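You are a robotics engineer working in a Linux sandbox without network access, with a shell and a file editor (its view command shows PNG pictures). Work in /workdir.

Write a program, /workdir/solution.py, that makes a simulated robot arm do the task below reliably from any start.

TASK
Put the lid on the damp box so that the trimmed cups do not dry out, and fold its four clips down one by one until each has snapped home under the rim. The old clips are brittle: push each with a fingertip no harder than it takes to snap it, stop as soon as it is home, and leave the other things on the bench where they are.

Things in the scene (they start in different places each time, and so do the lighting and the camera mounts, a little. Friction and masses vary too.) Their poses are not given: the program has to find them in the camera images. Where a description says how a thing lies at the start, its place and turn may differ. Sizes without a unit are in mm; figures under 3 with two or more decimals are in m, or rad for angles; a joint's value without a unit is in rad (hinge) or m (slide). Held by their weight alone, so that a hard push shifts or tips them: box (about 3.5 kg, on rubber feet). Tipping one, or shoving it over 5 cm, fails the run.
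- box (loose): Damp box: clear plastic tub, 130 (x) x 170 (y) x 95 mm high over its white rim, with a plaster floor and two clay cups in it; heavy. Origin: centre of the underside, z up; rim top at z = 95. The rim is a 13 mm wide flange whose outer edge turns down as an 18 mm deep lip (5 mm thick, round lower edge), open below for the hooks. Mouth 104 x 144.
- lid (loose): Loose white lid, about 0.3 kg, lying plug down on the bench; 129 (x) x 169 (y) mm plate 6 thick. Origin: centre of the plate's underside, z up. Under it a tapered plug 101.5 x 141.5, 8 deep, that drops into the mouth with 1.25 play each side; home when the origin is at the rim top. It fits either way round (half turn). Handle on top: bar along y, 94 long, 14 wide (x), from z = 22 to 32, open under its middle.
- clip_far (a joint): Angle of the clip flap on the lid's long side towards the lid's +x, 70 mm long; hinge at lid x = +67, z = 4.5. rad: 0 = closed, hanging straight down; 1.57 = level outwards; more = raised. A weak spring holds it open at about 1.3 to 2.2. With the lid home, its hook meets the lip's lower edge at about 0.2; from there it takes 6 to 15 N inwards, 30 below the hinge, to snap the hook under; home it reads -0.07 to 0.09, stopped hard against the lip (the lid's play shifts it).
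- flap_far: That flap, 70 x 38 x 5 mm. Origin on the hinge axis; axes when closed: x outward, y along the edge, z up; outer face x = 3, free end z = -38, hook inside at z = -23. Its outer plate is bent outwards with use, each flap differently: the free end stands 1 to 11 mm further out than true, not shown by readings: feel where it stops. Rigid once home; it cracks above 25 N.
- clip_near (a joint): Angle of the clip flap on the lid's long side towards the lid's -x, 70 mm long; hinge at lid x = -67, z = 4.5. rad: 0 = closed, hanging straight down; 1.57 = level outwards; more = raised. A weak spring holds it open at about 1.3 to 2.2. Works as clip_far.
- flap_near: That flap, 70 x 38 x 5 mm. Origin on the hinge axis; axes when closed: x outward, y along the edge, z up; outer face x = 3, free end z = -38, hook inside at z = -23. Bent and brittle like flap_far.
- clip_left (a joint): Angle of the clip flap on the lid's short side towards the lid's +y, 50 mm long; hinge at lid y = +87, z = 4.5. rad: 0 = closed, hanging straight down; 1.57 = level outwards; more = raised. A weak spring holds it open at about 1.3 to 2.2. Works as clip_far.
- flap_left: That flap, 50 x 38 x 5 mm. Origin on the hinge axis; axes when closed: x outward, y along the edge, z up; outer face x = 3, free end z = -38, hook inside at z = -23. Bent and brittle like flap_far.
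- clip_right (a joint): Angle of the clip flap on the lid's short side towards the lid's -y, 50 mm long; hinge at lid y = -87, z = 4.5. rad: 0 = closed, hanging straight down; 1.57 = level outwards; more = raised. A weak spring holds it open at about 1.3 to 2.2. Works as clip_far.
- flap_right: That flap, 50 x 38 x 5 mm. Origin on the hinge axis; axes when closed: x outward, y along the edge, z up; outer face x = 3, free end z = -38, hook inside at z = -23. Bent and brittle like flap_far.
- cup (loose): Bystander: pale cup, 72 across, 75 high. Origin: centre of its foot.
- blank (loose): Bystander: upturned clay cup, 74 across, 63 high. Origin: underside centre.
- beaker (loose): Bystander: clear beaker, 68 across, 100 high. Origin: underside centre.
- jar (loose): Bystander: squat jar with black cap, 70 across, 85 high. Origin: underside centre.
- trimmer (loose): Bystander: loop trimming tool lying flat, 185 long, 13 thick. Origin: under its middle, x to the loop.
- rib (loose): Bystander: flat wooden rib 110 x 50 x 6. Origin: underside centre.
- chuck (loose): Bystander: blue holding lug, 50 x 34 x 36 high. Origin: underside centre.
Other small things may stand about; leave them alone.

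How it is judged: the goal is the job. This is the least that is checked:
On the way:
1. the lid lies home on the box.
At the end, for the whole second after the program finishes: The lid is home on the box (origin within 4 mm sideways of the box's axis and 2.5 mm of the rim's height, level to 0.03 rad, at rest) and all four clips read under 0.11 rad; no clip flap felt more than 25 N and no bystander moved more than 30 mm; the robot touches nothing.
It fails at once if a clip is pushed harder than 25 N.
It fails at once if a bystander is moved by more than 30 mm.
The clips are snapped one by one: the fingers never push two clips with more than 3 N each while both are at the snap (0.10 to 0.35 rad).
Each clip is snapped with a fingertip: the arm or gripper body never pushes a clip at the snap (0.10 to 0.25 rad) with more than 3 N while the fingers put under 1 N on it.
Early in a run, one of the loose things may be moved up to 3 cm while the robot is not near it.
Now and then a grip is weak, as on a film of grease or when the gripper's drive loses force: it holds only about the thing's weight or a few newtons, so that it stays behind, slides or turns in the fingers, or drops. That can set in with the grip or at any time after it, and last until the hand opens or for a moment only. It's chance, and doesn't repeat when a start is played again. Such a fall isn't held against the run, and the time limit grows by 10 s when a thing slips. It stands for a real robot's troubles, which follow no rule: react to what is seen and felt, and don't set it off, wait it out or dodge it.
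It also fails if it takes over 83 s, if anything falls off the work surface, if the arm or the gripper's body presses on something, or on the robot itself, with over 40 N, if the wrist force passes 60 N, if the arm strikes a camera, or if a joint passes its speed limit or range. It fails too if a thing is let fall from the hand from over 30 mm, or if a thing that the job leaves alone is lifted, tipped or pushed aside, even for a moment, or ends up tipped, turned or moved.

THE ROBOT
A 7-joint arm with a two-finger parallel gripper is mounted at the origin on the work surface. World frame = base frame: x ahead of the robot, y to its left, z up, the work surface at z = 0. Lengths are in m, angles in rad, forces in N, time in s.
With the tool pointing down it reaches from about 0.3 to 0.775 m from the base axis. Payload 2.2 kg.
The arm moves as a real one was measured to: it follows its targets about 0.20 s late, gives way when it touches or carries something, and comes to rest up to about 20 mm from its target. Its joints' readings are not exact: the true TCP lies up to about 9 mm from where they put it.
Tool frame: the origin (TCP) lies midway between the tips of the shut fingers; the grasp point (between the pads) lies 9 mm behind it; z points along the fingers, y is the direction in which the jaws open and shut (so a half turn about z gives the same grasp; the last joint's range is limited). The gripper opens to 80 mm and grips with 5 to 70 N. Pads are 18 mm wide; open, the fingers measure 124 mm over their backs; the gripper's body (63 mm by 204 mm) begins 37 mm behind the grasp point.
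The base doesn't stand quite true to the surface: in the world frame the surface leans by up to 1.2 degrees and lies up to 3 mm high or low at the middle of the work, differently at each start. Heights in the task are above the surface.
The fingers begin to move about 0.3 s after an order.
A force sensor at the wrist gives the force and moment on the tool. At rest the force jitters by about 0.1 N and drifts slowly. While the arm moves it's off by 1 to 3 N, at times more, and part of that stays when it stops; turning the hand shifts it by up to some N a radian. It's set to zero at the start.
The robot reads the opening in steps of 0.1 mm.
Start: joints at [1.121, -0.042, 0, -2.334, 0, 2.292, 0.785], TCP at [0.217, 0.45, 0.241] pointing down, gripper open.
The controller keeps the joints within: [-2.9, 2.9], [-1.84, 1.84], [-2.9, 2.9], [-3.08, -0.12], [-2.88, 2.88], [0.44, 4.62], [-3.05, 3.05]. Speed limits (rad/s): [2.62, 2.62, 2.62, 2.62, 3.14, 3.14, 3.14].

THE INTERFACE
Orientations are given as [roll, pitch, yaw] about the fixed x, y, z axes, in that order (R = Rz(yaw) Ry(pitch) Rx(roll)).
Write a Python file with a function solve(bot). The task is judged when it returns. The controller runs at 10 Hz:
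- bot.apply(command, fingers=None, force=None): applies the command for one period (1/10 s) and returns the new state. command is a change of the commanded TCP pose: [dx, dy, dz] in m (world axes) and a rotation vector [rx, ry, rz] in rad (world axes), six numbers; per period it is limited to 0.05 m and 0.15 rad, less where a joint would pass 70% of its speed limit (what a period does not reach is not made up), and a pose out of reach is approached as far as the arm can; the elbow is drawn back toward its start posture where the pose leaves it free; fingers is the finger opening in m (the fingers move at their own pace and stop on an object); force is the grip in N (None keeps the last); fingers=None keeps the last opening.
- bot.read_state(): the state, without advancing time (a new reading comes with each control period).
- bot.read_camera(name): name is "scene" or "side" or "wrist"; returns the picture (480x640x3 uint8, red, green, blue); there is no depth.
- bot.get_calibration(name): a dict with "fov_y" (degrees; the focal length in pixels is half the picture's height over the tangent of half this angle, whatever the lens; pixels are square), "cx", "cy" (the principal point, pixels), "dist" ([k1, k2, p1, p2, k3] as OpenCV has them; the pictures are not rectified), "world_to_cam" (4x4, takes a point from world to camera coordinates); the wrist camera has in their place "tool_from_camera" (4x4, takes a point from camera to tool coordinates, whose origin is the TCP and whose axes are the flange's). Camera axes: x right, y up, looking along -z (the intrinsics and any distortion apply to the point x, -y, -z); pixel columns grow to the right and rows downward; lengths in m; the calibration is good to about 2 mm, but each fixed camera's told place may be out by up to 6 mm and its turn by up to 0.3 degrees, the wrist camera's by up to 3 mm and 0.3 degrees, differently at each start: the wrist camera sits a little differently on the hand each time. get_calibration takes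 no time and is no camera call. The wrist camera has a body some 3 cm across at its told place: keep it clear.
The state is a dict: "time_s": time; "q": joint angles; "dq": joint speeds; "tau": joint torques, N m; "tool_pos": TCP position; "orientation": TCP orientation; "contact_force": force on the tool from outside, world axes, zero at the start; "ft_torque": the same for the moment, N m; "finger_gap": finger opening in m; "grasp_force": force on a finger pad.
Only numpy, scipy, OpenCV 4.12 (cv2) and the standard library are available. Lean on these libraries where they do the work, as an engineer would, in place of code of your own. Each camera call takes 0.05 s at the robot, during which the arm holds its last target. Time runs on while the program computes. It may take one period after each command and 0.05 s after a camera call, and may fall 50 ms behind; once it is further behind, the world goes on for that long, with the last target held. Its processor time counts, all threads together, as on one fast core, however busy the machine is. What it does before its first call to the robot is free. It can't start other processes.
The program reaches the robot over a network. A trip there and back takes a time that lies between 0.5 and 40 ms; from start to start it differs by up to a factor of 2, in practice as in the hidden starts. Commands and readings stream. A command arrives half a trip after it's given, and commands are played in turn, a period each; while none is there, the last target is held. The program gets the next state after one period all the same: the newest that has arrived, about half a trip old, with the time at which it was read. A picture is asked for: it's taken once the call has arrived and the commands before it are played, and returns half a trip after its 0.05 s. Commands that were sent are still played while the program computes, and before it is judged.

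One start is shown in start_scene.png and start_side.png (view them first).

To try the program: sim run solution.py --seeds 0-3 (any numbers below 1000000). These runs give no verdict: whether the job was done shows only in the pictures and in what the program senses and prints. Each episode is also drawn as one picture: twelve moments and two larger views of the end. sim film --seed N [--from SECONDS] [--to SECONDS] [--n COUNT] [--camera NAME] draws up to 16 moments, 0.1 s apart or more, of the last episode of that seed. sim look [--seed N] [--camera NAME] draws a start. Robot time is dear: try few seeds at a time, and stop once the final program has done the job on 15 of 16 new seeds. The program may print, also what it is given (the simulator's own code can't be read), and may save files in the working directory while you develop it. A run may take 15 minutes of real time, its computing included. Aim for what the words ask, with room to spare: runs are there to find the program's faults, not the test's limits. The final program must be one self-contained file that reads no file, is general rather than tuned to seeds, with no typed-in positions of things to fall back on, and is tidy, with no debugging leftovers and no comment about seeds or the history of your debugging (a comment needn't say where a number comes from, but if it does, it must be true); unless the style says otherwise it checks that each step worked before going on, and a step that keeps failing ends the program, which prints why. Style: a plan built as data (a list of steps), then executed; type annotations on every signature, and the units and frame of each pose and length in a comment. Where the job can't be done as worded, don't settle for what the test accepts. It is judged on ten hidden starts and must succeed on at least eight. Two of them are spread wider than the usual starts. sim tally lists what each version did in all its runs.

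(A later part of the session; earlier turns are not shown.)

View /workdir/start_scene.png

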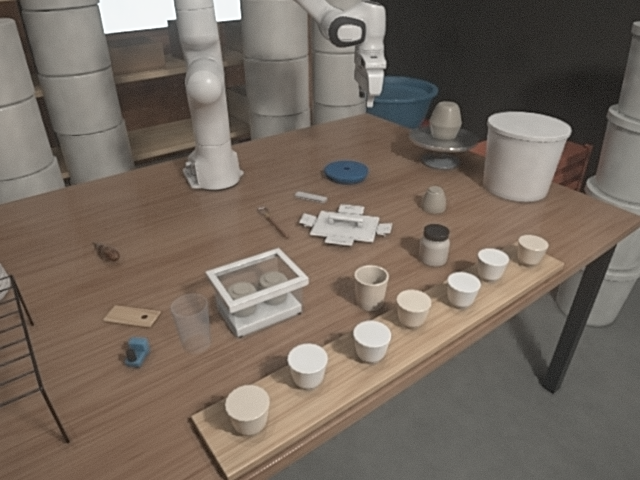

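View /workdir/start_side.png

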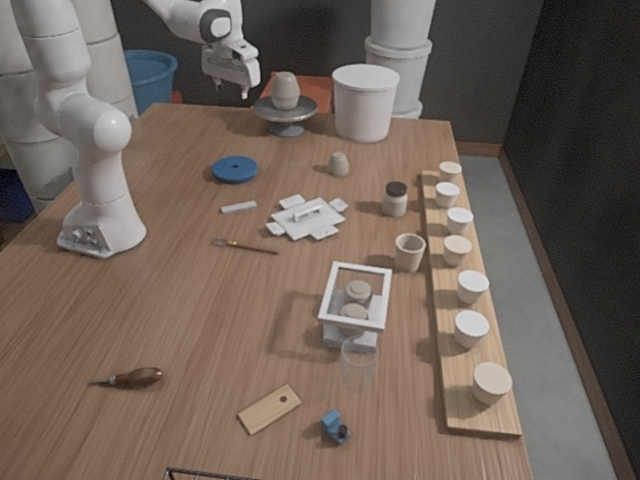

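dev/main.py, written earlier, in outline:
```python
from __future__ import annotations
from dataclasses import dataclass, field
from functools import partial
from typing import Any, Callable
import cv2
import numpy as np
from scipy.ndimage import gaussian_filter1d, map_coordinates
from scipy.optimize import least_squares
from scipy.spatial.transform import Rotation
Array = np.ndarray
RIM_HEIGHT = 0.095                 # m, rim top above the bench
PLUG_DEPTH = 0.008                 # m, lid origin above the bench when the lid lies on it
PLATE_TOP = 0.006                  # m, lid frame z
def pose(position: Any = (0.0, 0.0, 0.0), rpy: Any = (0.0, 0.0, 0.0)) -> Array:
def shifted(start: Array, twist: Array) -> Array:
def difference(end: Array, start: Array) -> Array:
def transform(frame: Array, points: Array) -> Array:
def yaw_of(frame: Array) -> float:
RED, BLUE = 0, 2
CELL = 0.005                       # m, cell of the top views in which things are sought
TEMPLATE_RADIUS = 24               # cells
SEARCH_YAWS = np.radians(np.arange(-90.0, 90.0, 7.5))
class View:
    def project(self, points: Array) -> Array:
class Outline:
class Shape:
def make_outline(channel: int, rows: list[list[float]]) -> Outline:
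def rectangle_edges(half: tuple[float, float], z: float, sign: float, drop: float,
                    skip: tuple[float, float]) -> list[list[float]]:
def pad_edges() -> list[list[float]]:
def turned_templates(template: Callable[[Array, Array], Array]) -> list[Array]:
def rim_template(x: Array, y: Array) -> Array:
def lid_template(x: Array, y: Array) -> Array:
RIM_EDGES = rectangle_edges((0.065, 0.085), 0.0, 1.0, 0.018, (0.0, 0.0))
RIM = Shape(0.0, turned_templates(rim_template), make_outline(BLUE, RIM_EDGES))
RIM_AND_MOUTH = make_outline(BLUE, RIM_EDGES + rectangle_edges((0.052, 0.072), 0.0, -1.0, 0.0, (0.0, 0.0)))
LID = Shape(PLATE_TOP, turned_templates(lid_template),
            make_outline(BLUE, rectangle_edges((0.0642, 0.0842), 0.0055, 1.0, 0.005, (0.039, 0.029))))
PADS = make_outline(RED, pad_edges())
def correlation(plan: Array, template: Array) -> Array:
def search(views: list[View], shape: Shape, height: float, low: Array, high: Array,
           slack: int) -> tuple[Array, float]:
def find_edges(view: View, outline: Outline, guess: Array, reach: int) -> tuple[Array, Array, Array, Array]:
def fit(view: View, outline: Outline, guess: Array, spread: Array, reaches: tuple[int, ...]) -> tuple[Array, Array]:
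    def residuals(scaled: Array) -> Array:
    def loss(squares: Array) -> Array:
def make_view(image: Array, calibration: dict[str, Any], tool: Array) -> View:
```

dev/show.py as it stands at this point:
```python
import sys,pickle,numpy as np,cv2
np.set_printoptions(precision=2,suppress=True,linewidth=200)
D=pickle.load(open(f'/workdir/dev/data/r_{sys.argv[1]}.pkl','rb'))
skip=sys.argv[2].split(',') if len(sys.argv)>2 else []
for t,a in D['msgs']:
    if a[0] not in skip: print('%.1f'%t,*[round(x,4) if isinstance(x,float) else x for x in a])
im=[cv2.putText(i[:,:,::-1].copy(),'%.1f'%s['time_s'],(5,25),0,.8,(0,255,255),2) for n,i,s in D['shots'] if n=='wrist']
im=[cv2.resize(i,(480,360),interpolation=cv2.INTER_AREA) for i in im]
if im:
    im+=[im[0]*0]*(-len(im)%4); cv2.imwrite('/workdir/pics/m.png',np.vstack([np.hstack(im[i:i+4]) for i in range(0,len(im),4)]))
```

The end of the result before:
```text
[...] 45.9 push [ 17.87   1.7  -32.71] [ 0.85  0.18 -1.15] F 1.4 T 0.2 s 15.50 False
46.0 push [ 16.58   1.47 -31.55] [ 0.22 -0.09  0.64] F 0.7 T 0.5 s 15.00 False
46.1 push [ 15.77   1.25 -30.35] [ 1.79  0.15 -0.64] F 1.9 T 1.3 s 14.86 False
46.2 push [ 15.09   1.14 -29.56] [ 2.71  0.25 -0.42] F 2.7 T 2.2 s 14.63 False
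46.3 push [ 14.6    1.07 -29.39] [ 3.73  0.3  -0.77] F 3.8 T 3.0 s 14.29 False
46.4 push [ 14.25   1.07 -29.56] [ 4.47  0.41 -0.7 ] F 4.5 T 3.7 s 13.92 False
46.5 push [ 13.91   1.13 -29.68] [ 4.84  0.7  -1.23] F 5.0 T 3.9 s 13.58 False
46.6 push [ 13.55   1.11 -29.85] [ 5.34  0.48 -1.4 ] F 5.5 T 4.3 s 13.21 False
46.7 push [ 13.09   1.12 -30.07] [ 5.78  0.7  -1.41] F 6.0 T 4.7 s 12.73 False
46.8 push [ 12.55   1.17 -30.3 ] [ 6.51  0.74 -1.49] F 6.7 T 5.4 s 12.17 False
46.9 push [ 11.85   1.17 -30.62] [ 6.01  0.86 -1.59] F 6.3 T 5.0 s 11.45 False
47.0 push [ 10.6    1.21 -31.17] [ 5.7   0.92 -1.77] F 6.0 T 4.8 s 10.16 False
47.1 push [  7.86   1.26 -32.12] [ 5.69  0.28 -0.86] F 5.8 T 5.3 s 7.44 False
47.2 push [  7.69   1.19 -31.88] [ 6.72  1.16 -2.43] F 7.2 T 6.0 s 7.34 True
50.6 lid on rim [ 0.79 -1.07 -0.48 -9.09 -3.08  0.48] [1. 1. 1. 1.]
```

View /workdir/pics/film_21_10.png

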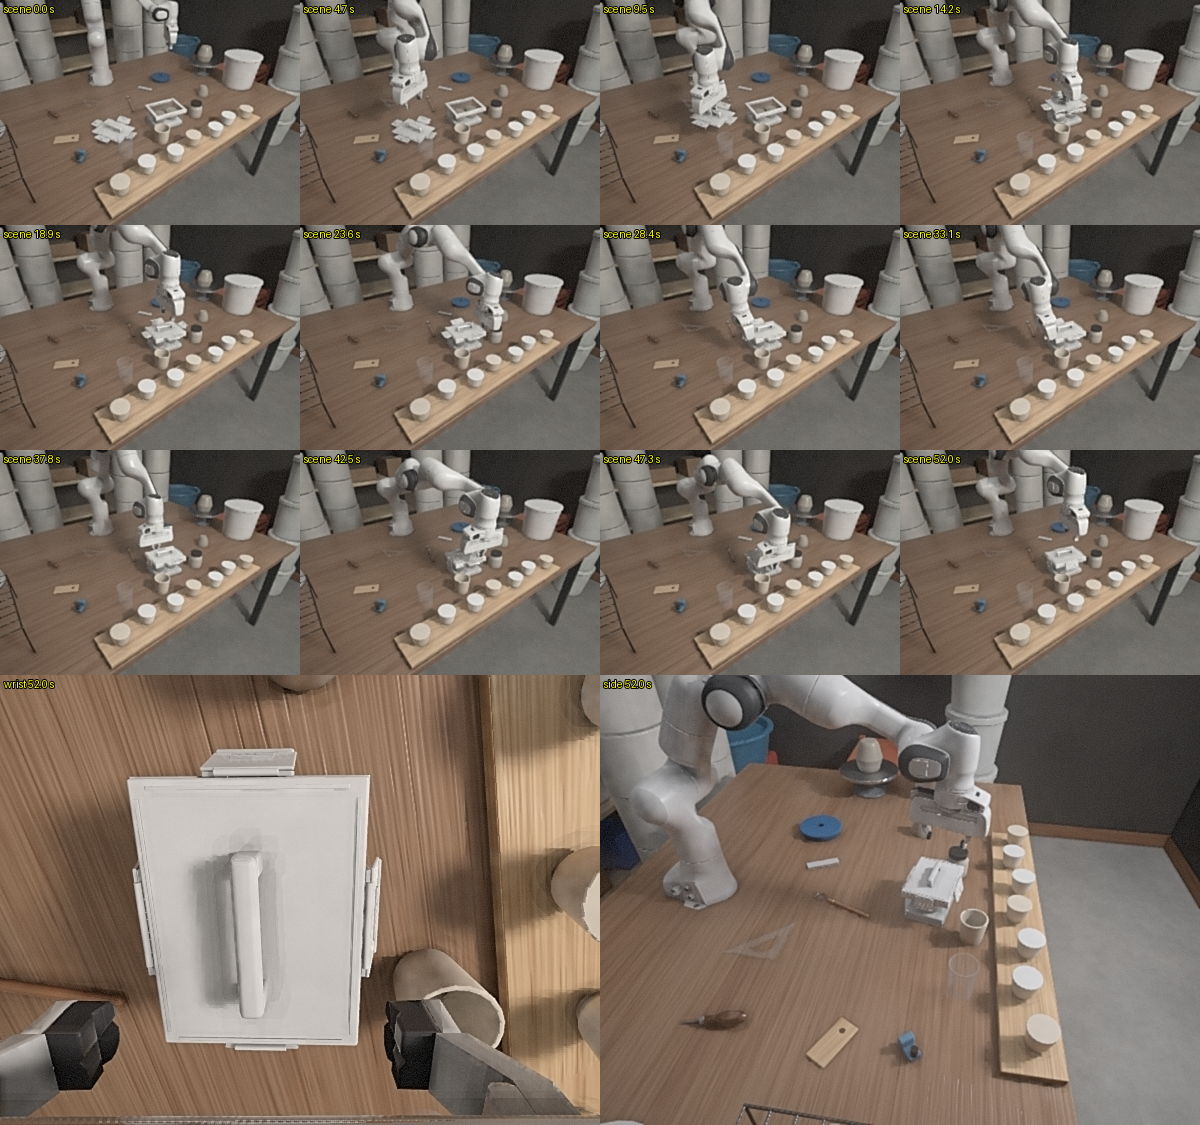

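```bash
cd /workdir; cat > dev/a7.py <<'E'
import sys,pickle,glob; sys.path.insert(0,'dev')
from main import *
np.set_printoptions(precision=1,suppress=True,linewidth=200)
for k,t0,t1 in(('354686',39.2,41.2),('339560',10,14.3)):
    D=pickle.load(open(f'dev/data/r_{k}.pkl','rb')); c=np.zeros(3)
    for cmd,_,s in D['log']:
        c+=cmd[:3]
        if t0<s['time_s']<t1: print('%.1f'%s['time_s'],(c+(.2165,.4484,.2381))*1e3,s['tool_pos']*1e3,s['dq'])
W=[i[:,:,::-1] for n,i,s in D['shots'] if n=='wrist']
cv2.imwrite('pics/m.png',np.hstack([W[3],W[4]]))
E
python3 dev/a7.py
```

View /workdir/pics/m.png

```text
39.3 [561.8  47.8  79.8] [569.6  46.5  74.8] [-0. -0.  0. -0. -0.  0. -0.]
39.4 [558.8  48.5  81.3] [568.2  47.7  73.9] [-0. -0.  0. -0. -0. -0.  0.]
39.5 [558.8  48.6  86.8] [565.8  49.   72.9] [-0.  -0.   0.  -0.1 -0.  -0.  -0. ]
39.6 [558.7  48.9 100.4] [563.8  49.6  73.8] [-0.  -0.1  0.  -0.1 -0.  -0.   0. ]
39.7 [558.6  49.2 118.2] [564.1  50.   78.5] [-0.  -0.2  0.  -0.  -0.  -0.1  0. ]
39.8 [558.6  49.5 135.9] [565.3  50.3  88.5] [-0.  -0.3  0.  -0.  -0.  -0.3 -0. ]
39.9 [558.5  49.8 149.5] [566.6  50.8 104.1] [-0.  -0.4  0.   0.  -0.  -0.4 -0. ]
40.0 [558.5  49.9 155. ] [567.3  51.3 122.6] [-0.  -0.4  0.   0.  -0.  -0.4 -0. ]
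40.1 [564.6  48.6 154.9] [567.4  51.9 139.4] [ 0.  -0.3  0.  -0.  -0.  -0.3  0. ]
40.2 [581.   45.3 154.8] [566.8  52.  149.9] [-0.  -0.2  0.   0.  -0.  -0.2  0. ]
40.3 [604.7  40.5 154.7] [566.7  50.9 153.5] [-0.   0.   0.   0.2 -0.  -0.3  0. ]
40.4 [632.9  34.8 154.5] [572.6  47.5 156.2] [-0.1  0.2  0.   0.6  0.  -0.5 -0.1]
40.5 [662.5  28.8 154.3] [588.   42.1 160.2] [-0.2  0.5  0.   1.   0.1 -0.8 -0.2]
40.6 [690.6  23.1 154.1] [611.1  35.4 164.1] [-0.2  0.7  0.   1.3  0.2 -1.  -0.3]
40.7 [714.3  18.3 153.9] [633.2  28.  162.5] [-0.2  0.9  0.   1.4  0.1 -1.1 -0.2]
40.8 [730.7  14.9 153.8] [648.1  20.9 150.1] [-0.2  1.   0.   1.3  0.1 -1.1 -0.2]
40.9 [736.8  13.7 153.8] [659.3  15.4 132.6] [-0.2  0.7  0.1  1.4  0.1 -1.5 -0.1]
41.0 [736.9  14.6 152.1] [678.3  13.4 132.8] [-0.1  0.7  0.   1.3  0.  -0.4 -0. ]
41.1 [678.3  13.4 132.8] [704.5  12.9 138. ] [-0.1  0.5  0.1  1.1  0.1 -0.3 -0.1]
41.2 [682.4  13.8 134. ] [716.1  13.  143.2] [ 0.  0.  0.  0. -0. -0.  0.]
10.0 [620.  103.6  34. ] [617.  104.9  28.3] [-0. -0.  0.  0. -0. -0.  0.]
10.1 [619.8 103.7  42.8] [617.1 105.   28.3] [-0. -0.  0. -0. -0. -0.  0.]
10.2 [619.6 103.8  55.7] [617.2 105.   28.5] [-0. -0.  0. -0. -0. -0.  0.]
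10.3 [619.3 103.9  71.7] [617.9 105.3  30.4] [-0.  -0.1  0.  -0.  -0.  -0.  -0. ]
10.4 [619.  103.9  89.5] [619.3 105.8  37.6] [-0.  -0.2  0.   0.  -0.  -0.2 -0. ]
10.5 [618.8 103.9 108. ] [621.  106.4  51.2] [-0.  -0.3  0.   0.  -0.  -0.3 -0. ]
10.6 [618.6 103.9 125.9] [622.8 107.   69.6] [-0.  -0.4  0.  -0.  -0.  -0.4  0. ]
10.7 [618.5 103.9 142. ] [624.2 107.4  90.1] [-0.  -0.4  0.  -0.  -0.  -0.4 -0. ]
10.8 [618.3 103.9 155. ] [624.7 107.6 110.3] [-0.  -0.4  0.   0.  -0.  -0.4 -0. ]
10.9 [618.2 104.  163.7] [624.5 107.7 128.1] [-0.  -0.3  0.  -0.  -0.  -0.3 -0. ]
11.0 [618.1 104.  166.8] [623.9 107.7 142.4] [-0.  -0.2  0.   0.  -0.  -0.2  0. ]
11.1 [618.1 104.  166.8] [623.3 107.6 152.1] [-0.  -0.1  0.   0.  -0.  -0.1 -0. ]
11.2 [618.1 104.  166.8] [622.8 107.5 156.8] [-0. -0.  0. -0. -0. -0.  0.]
11.3 [618.1 104.  166.8] [622.3 107.4 157.1] [-0.  0.  0. -0. -0. -0. -0.]
11.4 [618.1 104.  166.8] [621.3 107.2 156.1] [-0. -0.  0. -0. -0. -0. -0.]
11.5 [618.1 104.  166.8] [620.6 107.  155.4] [-0. -0.  0. -0. -0. -0.  0.]
11.6 [618.1 104.  166.8] [620.4 107.  155.1] [-0.  0.  0. -0. -0.  0. -0.]
12.2 [616.5 100.1 166.7] [620.4 107.  155.1] [-0.  0.  0.  0. -0. -0.  0.]
12.3 [612.2  89.  166.7] [620.3 106.4 154.9] [-0.  0.  0. -0. -0.  0.  0.]
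12.4 [605.4  71.8 166.6] [619.2 103.4 154. ] [-0.1 -0.   0.  -0.1 -0.  -0.  -0.3]
12.6 [596.6  49.3 166.6] [616.1  94.6 152.7] [-0.2 -0.1  0.  -0.2 -0.   0.  -0.7]
12.7 [586.2  22.5 166.6] [610.8  78.1 151.9] [-0.3 -0.2  0.  -0.3 -0.   0.  -1.1]
12.8 [574.4  -7.7 166.6] [604.   54.5 151.9] [-0.5 -0.2  0.  -0.4 -0.   0.1 -1.4]
12.8 [561.8 -40.2 166.6] [595.3  25.5 152.3] [-0.5 -0.3  0.  -0.4 -0.   0.1 -1.7]
12.9 [548.5 -74.2 166.6] [584.4  -6.9 152.8] [-0.6 -0.3  0.  -0.4 -0.   0.1 -1.9]
13.1 [ 535.1 -108.6  166.6] [571.5 -41.  153.2] [-0.6 -0.3 -0.  -0.4 -0.   0.1 -2. ]
13.2 [ 521.9 -142.6  166.6] [557.4 -75.4 153.8] [-0.6 -0.2 -0.  -0.4 -0.   0.1 -2.1]
13.2 [ 509.2 -175.1  166.6] [ 542.8 -109.3  154.3] [-0.6 -0.2 -0.  -0.3 -0.   0.1 -2.1]
13.3 [ 497.5 -205.2  166.6] [ 528.  -142.6  154.9] [-0.6 -0.1 -0.1 -0.2 -0.   0.1 -2.1]
13.4 [ 487.1 -232.   166.6] [ 513.8 -174.6  155.4] [-0.5 -0.1 -0.1 -0.1 -0.   0.  -2. ]
13.6 [ 478.3 -254.6  166.6] [ 500.5 -204.2  155.9] [-0.5 -0.  -0.1 -0.  -0.   0.  -1.8]
13.7 [ 471.6 -271.8  166.6] [ 488.7 -230.4  156.2] [-0.4  0.  -0.1 -0.  -0.   0.  -1.6]
13.8 [ 467.3 -282.9  166.6] [ 478.2 -251.9  156.3] [-0.4 -0.  -0.   0.  -0.   0.  -1.3]
13.8 [ 465.8 -286.8  166.6] [ 469.7 -267.9  156.4] [-0.3  0.  -0.   0.  -0.   0.  -1. ]
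13.9 [ 465.8 -286.8  166.6] [ 464.1 -277.8  156.4] [-0.1  0.  -0.   0.  -0.   0.  -0.5]
14.1 [ 465.8 -286.8  166.6] [ 461.7 -281.8  156.5] [-0.  -0.   0.   0.  -0.  -0.  -0.2]
14.2 [ 465.8 -286.8  166.6] [ 461.7 -281.9  156.5] [ 0.   0.   0.   0.  -0.   0.  -0.1]
14.2 [ 465.8 -286.8  166.6] [ 461.9 -281.5  156.5] [ 0. -0.  0.  0. -0. -0. -0.]
```

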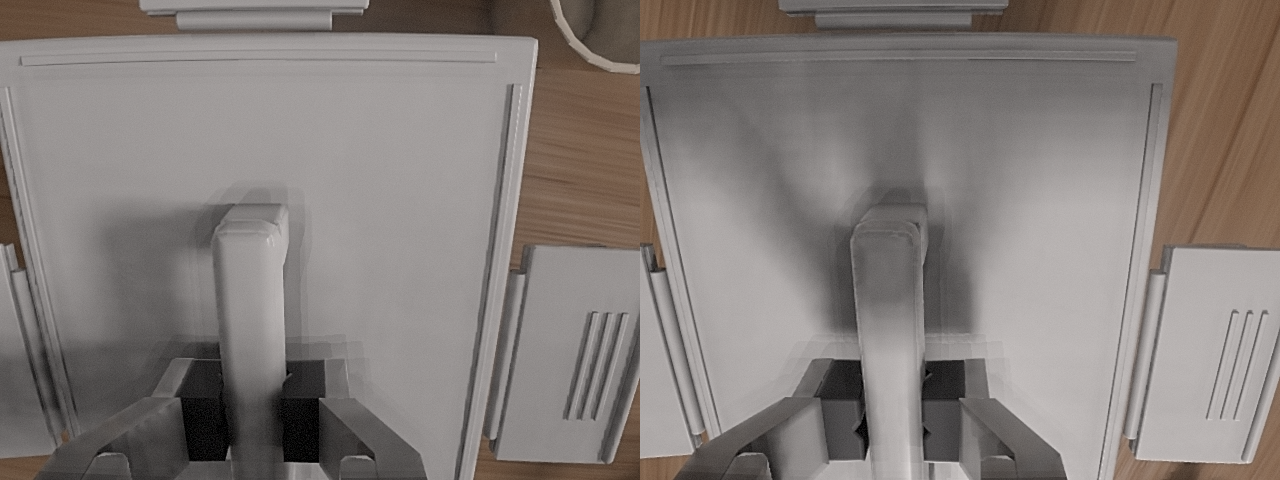

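```bash
cd /workdir; python3 dev/show.py 339560 | awk '($2=="fold" || $2=="near"|| $2=="clip") && $1>28 && $1<48'| cut -c1-100
```

```text
28.6 clip right
29.7 fold [-13.39 -11.75  53.88] [ 0.28 -0.19  0.08]
29.8 fold [ -3.34 -10.11  49.98] [-0.29 -1.24 -0.37]
29.9 fold [-0.36 -6.38 45.72] [-0.5  -0.78 -0.24]
30.0 fold [ 0.38 -1.98 41.28] [-1.45 -0.09  0.11]
30.1 fold [ 2.14  0.83 36.88] [-1.84 -0.72  0.1 ]
30.2 fold [ 7.21  1.58 31.76] [-1.9  -0.25 -0.35]
30.3 fold [13.31  0.1  24.67] [-1.14 -0.71  0.13]
30.4 fold [18.3  -1.59 15.77] [-1.2  -0.32 -0.26]
30.5 fold [21.26 -1.88  6.26] [-0.79 -0.79 -0.36]
30.6 fold [22.58 -0.76 -2.54] [-1.38 -0.81  0.36]
30.7 fold [ 22.26   0.58 -10.01] [-1.19 -1.11  0.39]
30.8 fold [ 20.61   1.13 -16.45] [-0.74 -1.06  0.56]
31.5 near [ 26.53   3.24 -16.46] [-0.34 -0.23 -0.  ]
31.6 near [ 26.19   3.3  -16.69] [-0.17 -0.24  0.02]
31.7 near [ 25.79   3.16 -17.05] [-0.45 -0.14 -0.29]
31.8 near [ 25.32   2.97 -17.5 ] [-0.44 -0.28 -0.31]
31.9 near [ 24.7    2.67 -18.11] [-0.61  0.05 -0.07]
32.0 near [ 23.93   2.25 -18.92] [-0.32 -0.22 -0.03]
32.1 near [ 23.15   2.   -19.91] [-0.3  -0.06 -0.09]
32.2 near [ 22.33   2.03 -20.94] [-0.34 -0.27 -0.01]
32.3 near [ 21.43   2.26 -21.97] [-0.42 -0.09  0.06]
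32.4 near [ 20.72   2.55 -22.85] [-0.61 -0.16  0.25]
32.5 near [ 20.32   2.66 -23.57] [-0.3  -0.22  0.65]
32.6 near [ 19.89   2.73 -24.32] [-0.23 -0.26  0.42]
32.7 near [ 19.21   2.81 -25.22] [-0.34 -0.42  0.52]
32.8 near [ 18.28   2.9  -26.29] [-0.42  0.06  0.41]
32.9 near [ 17.28   3.   -27.39] [-0.31 -0.01  0.64]
33.0 near [ 16.25   3.11 -28.5 ] [-0.49 -0.4   0.6 ]
33.1 near [ 15.27   3.15 -29.6 ] [-0.08 -0.26  0.41]
33.2 near [ 14.33   3.21 -30.6 ] [-0.11 -0.08  0.48]
33.3 near [ 13.34   3.15 -31.42] [0.3  0.06 0.49]
33.4 near [ 12.17   3.18 -31.88] [ 0.19 -0.02  0.2 ]
33.5 near [ 11.     3.15 -32.22] [ 0.17  0.07 -0.12]
33.6 near [  9.72   3.09 -32.6 ] [ 0.6   0.03 -0.11]
33.7 near [  9.32   3.05 -32.67] [ 1.44  0.79 -0.66]
33.8 near [  9.04   2.99 -32.71] [ 2.38  1.18 -1.  ]
36.1 clip near
37.7 fold [ 0.14  4.73 43.97] [ 0.83 -0.   -0.25]
37.8 fold [ 2.58  1.68 45.13] [ 0.65  0.49 -0.01]
37.9 fold [ 3.99  0.45 46.24] [0.34 0.45 0.38]
38.0 fold [ 5.49 -0.9  44.57] [ 0.32  1.09 -0.16]
38.1 fold [ 8.83 -4.   39.32] [0.74 0.47 0.34]
38.2 fold [14.21 -6.72 30.44] [-0.07  0.53 -0.47]
38.3 fold [20.14 -7.51 20.52] [ 1.01  0.81 -0.26]
38.4 fold [23.95 -5.82 12.19] [ 0.96  0.21 -0.45]
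38.5 fold [24.68 -3.11  6.33] [ 0.58  0.88 -0.28]
38.6 fold [24.57 -1.88  1.1 ] [ 0.5   0.77 -0.16]
38.7 fold [24.3  -1.75 -3.9 ] [0.69 0.62 0.14]
38.8 fold [24.03 -1.96 -8.21] [0.17 0.9  0.41]
39.5 near [ 25.24  -2.71 -16.13] [-0.04  0.21 -0.12]
39.6 near [ 25.13  -2.63 -16.21] [-0.19  0.01 -0.16]
39.7 near [ 24.9   -2.51 -16.36] [ 0.07  0.13 -0.15]
39.8 near [ 24.15  -2.06 -16.61] [-0.08 -0.1   0.02]
39.9 near [ 23.21  -1.76 -17.27] [ 0.05  0.45 -0.3 ]
40.0 near [ 22.43  -1.67 -18.3 ] [ 0.35  0.13 -0.51]
40.1 near [ 21.72  -1.66 -19.45] [ 0.23  0.16 -0.18]
40.2 near [ 20.94  -1.61 -20.5 ] [ 0.12 -0.21  0.28]
40.3 near [ 20.11  -1.56 -21.48] [-0.14 -0.07  0.01]
40.4 near [ 19.26  -1.5  -22.43] [0.   0.05 0.18]
40.5 near [ 18.34  -1.5  -23.33] [-0.15 -0.15 -0.11]
40.6 near [ 17.43  -1.55 -24.24] [-0.15  0.21  0.13]
40.7 near [ 16.48  -1.57 -25.05] [-0.01  0.   -0.03]
40.8 near [ 15.53  -1.57 -25.76] [-0.07 -0.08  0.06]
40.9 near [ 14.59  -1.53 -26.44] [-0.22 -0.12  0.38]
41.0 near [ 13.73  -1.51 -27.06] [ 0.3  -0.42  1.04]
41.1 near [ 13.35  -1.48 -27.34] [ 1.31 -0.54  1.45]
43.0 clip far
44.0 fold [-8.7  15.68 54.19] [ 0.71  0.64 -0.02]
44.1 fold [ 1.27 14.19 50.51] [ 0.54  0.78 -0.01]
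44.2 fold [ 4.1  10.7  46.24] [-0.01  0.84 -0.32]
44.3 fold [ 4.01  6.56 41.37] [-0.34  0.56 -0.55]
44.4 fold [ 4.23  3.77 35.97] [-0.97  0.29 -0.51]
44.5 fold [ 7.74  2.14 30.55] [-0.47  0.62 -0.2 ]
44.6 fold [13.81  1.67 23.96] [-0.36  0.47 -0.07]
44.7 fold [19.15  2.1  15.76] [-0.49  0.7  -0.85]
44.8 fold [22.47  2.24  6.69] [ 0.7   0.38 -0.35]
44.9 fold [24.13  1.62 -1.97] [-0.19  0.52 -0.29]
45.0 fold [24.5   0.46 -9.04] [-0.08  0.5  -0.82]
45.1 fold [ 23.66  -0.37 -14.59] [-0.49  0.45 -0.1 ]
45.7 near [ 25.91  -1.39 -16.86] [-0.05 -0.01 -0.3 ]
45.8 near [ 25.67  -1.57 -16.99] [-0.41 -0.09 -0.12]
45.9 near [ 25.23  -1.56 -17.44] [-0.32 -0.06 -0.27]
46.0 near [ 24.53  -1.56 -18.18] [-0.38 -0.02 -0.4 ]
46.1 near [ 23.81  -1.76 -18.92] [-0.26  0.49 -0.42]
46.2 near [ 23.21  -1.81 -19.67] [-0.44 -0.1  -0.37]
46.3 near [ 22.67  -1.74 -20.45] [-0.79  0.06 -0.15]
46.4 near [ 22.16  -1.65 -21.26] [-0.26  0.4   0.19]
46.5 near [ 21.69  -1.68 -21.95] [-0.28  0.13  0.4 ]
46.6 near [ 21.04  -1.77 -22.67] [-0.31  0.04  0.5 ]
46.7 near [ 20.26  -1.85 -23.52] [-0.    0.01  0.05]
46.8 near [ 19.5   -1.94 -24.37] [0.15 0.18 0.25]
46.9 near [ 18.8   -2.06 -25.13] [-0.09  0.25  0.27]
47.0 near [ 18.1   -2.22 -25.89] [-0.16  0.23  0.56]
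47.1 near [ 17.51  -2.39 -26.53] [0.26 0.33 0.34]
47.2 near [ 16.75  -2.58 -27.23] [-0.07  0.28  0.43]
47.3 near [ 15.77  -2.65 -28.03] [0.09 0.19 0.19]
47.4 near [ 14.75  -2.78 -28.9 ] [0.51 0.18 1.44]
47.5 near [ 14.75  -2.86 -29.17] [0.88 0.24 1.64]
47.6 near [ 14.59  -2.88 -29.36] [1.09 0.18 1.76]
47.7 near [ 14.26  -2.82 -29.38] [2.   0.14 1.66]
```

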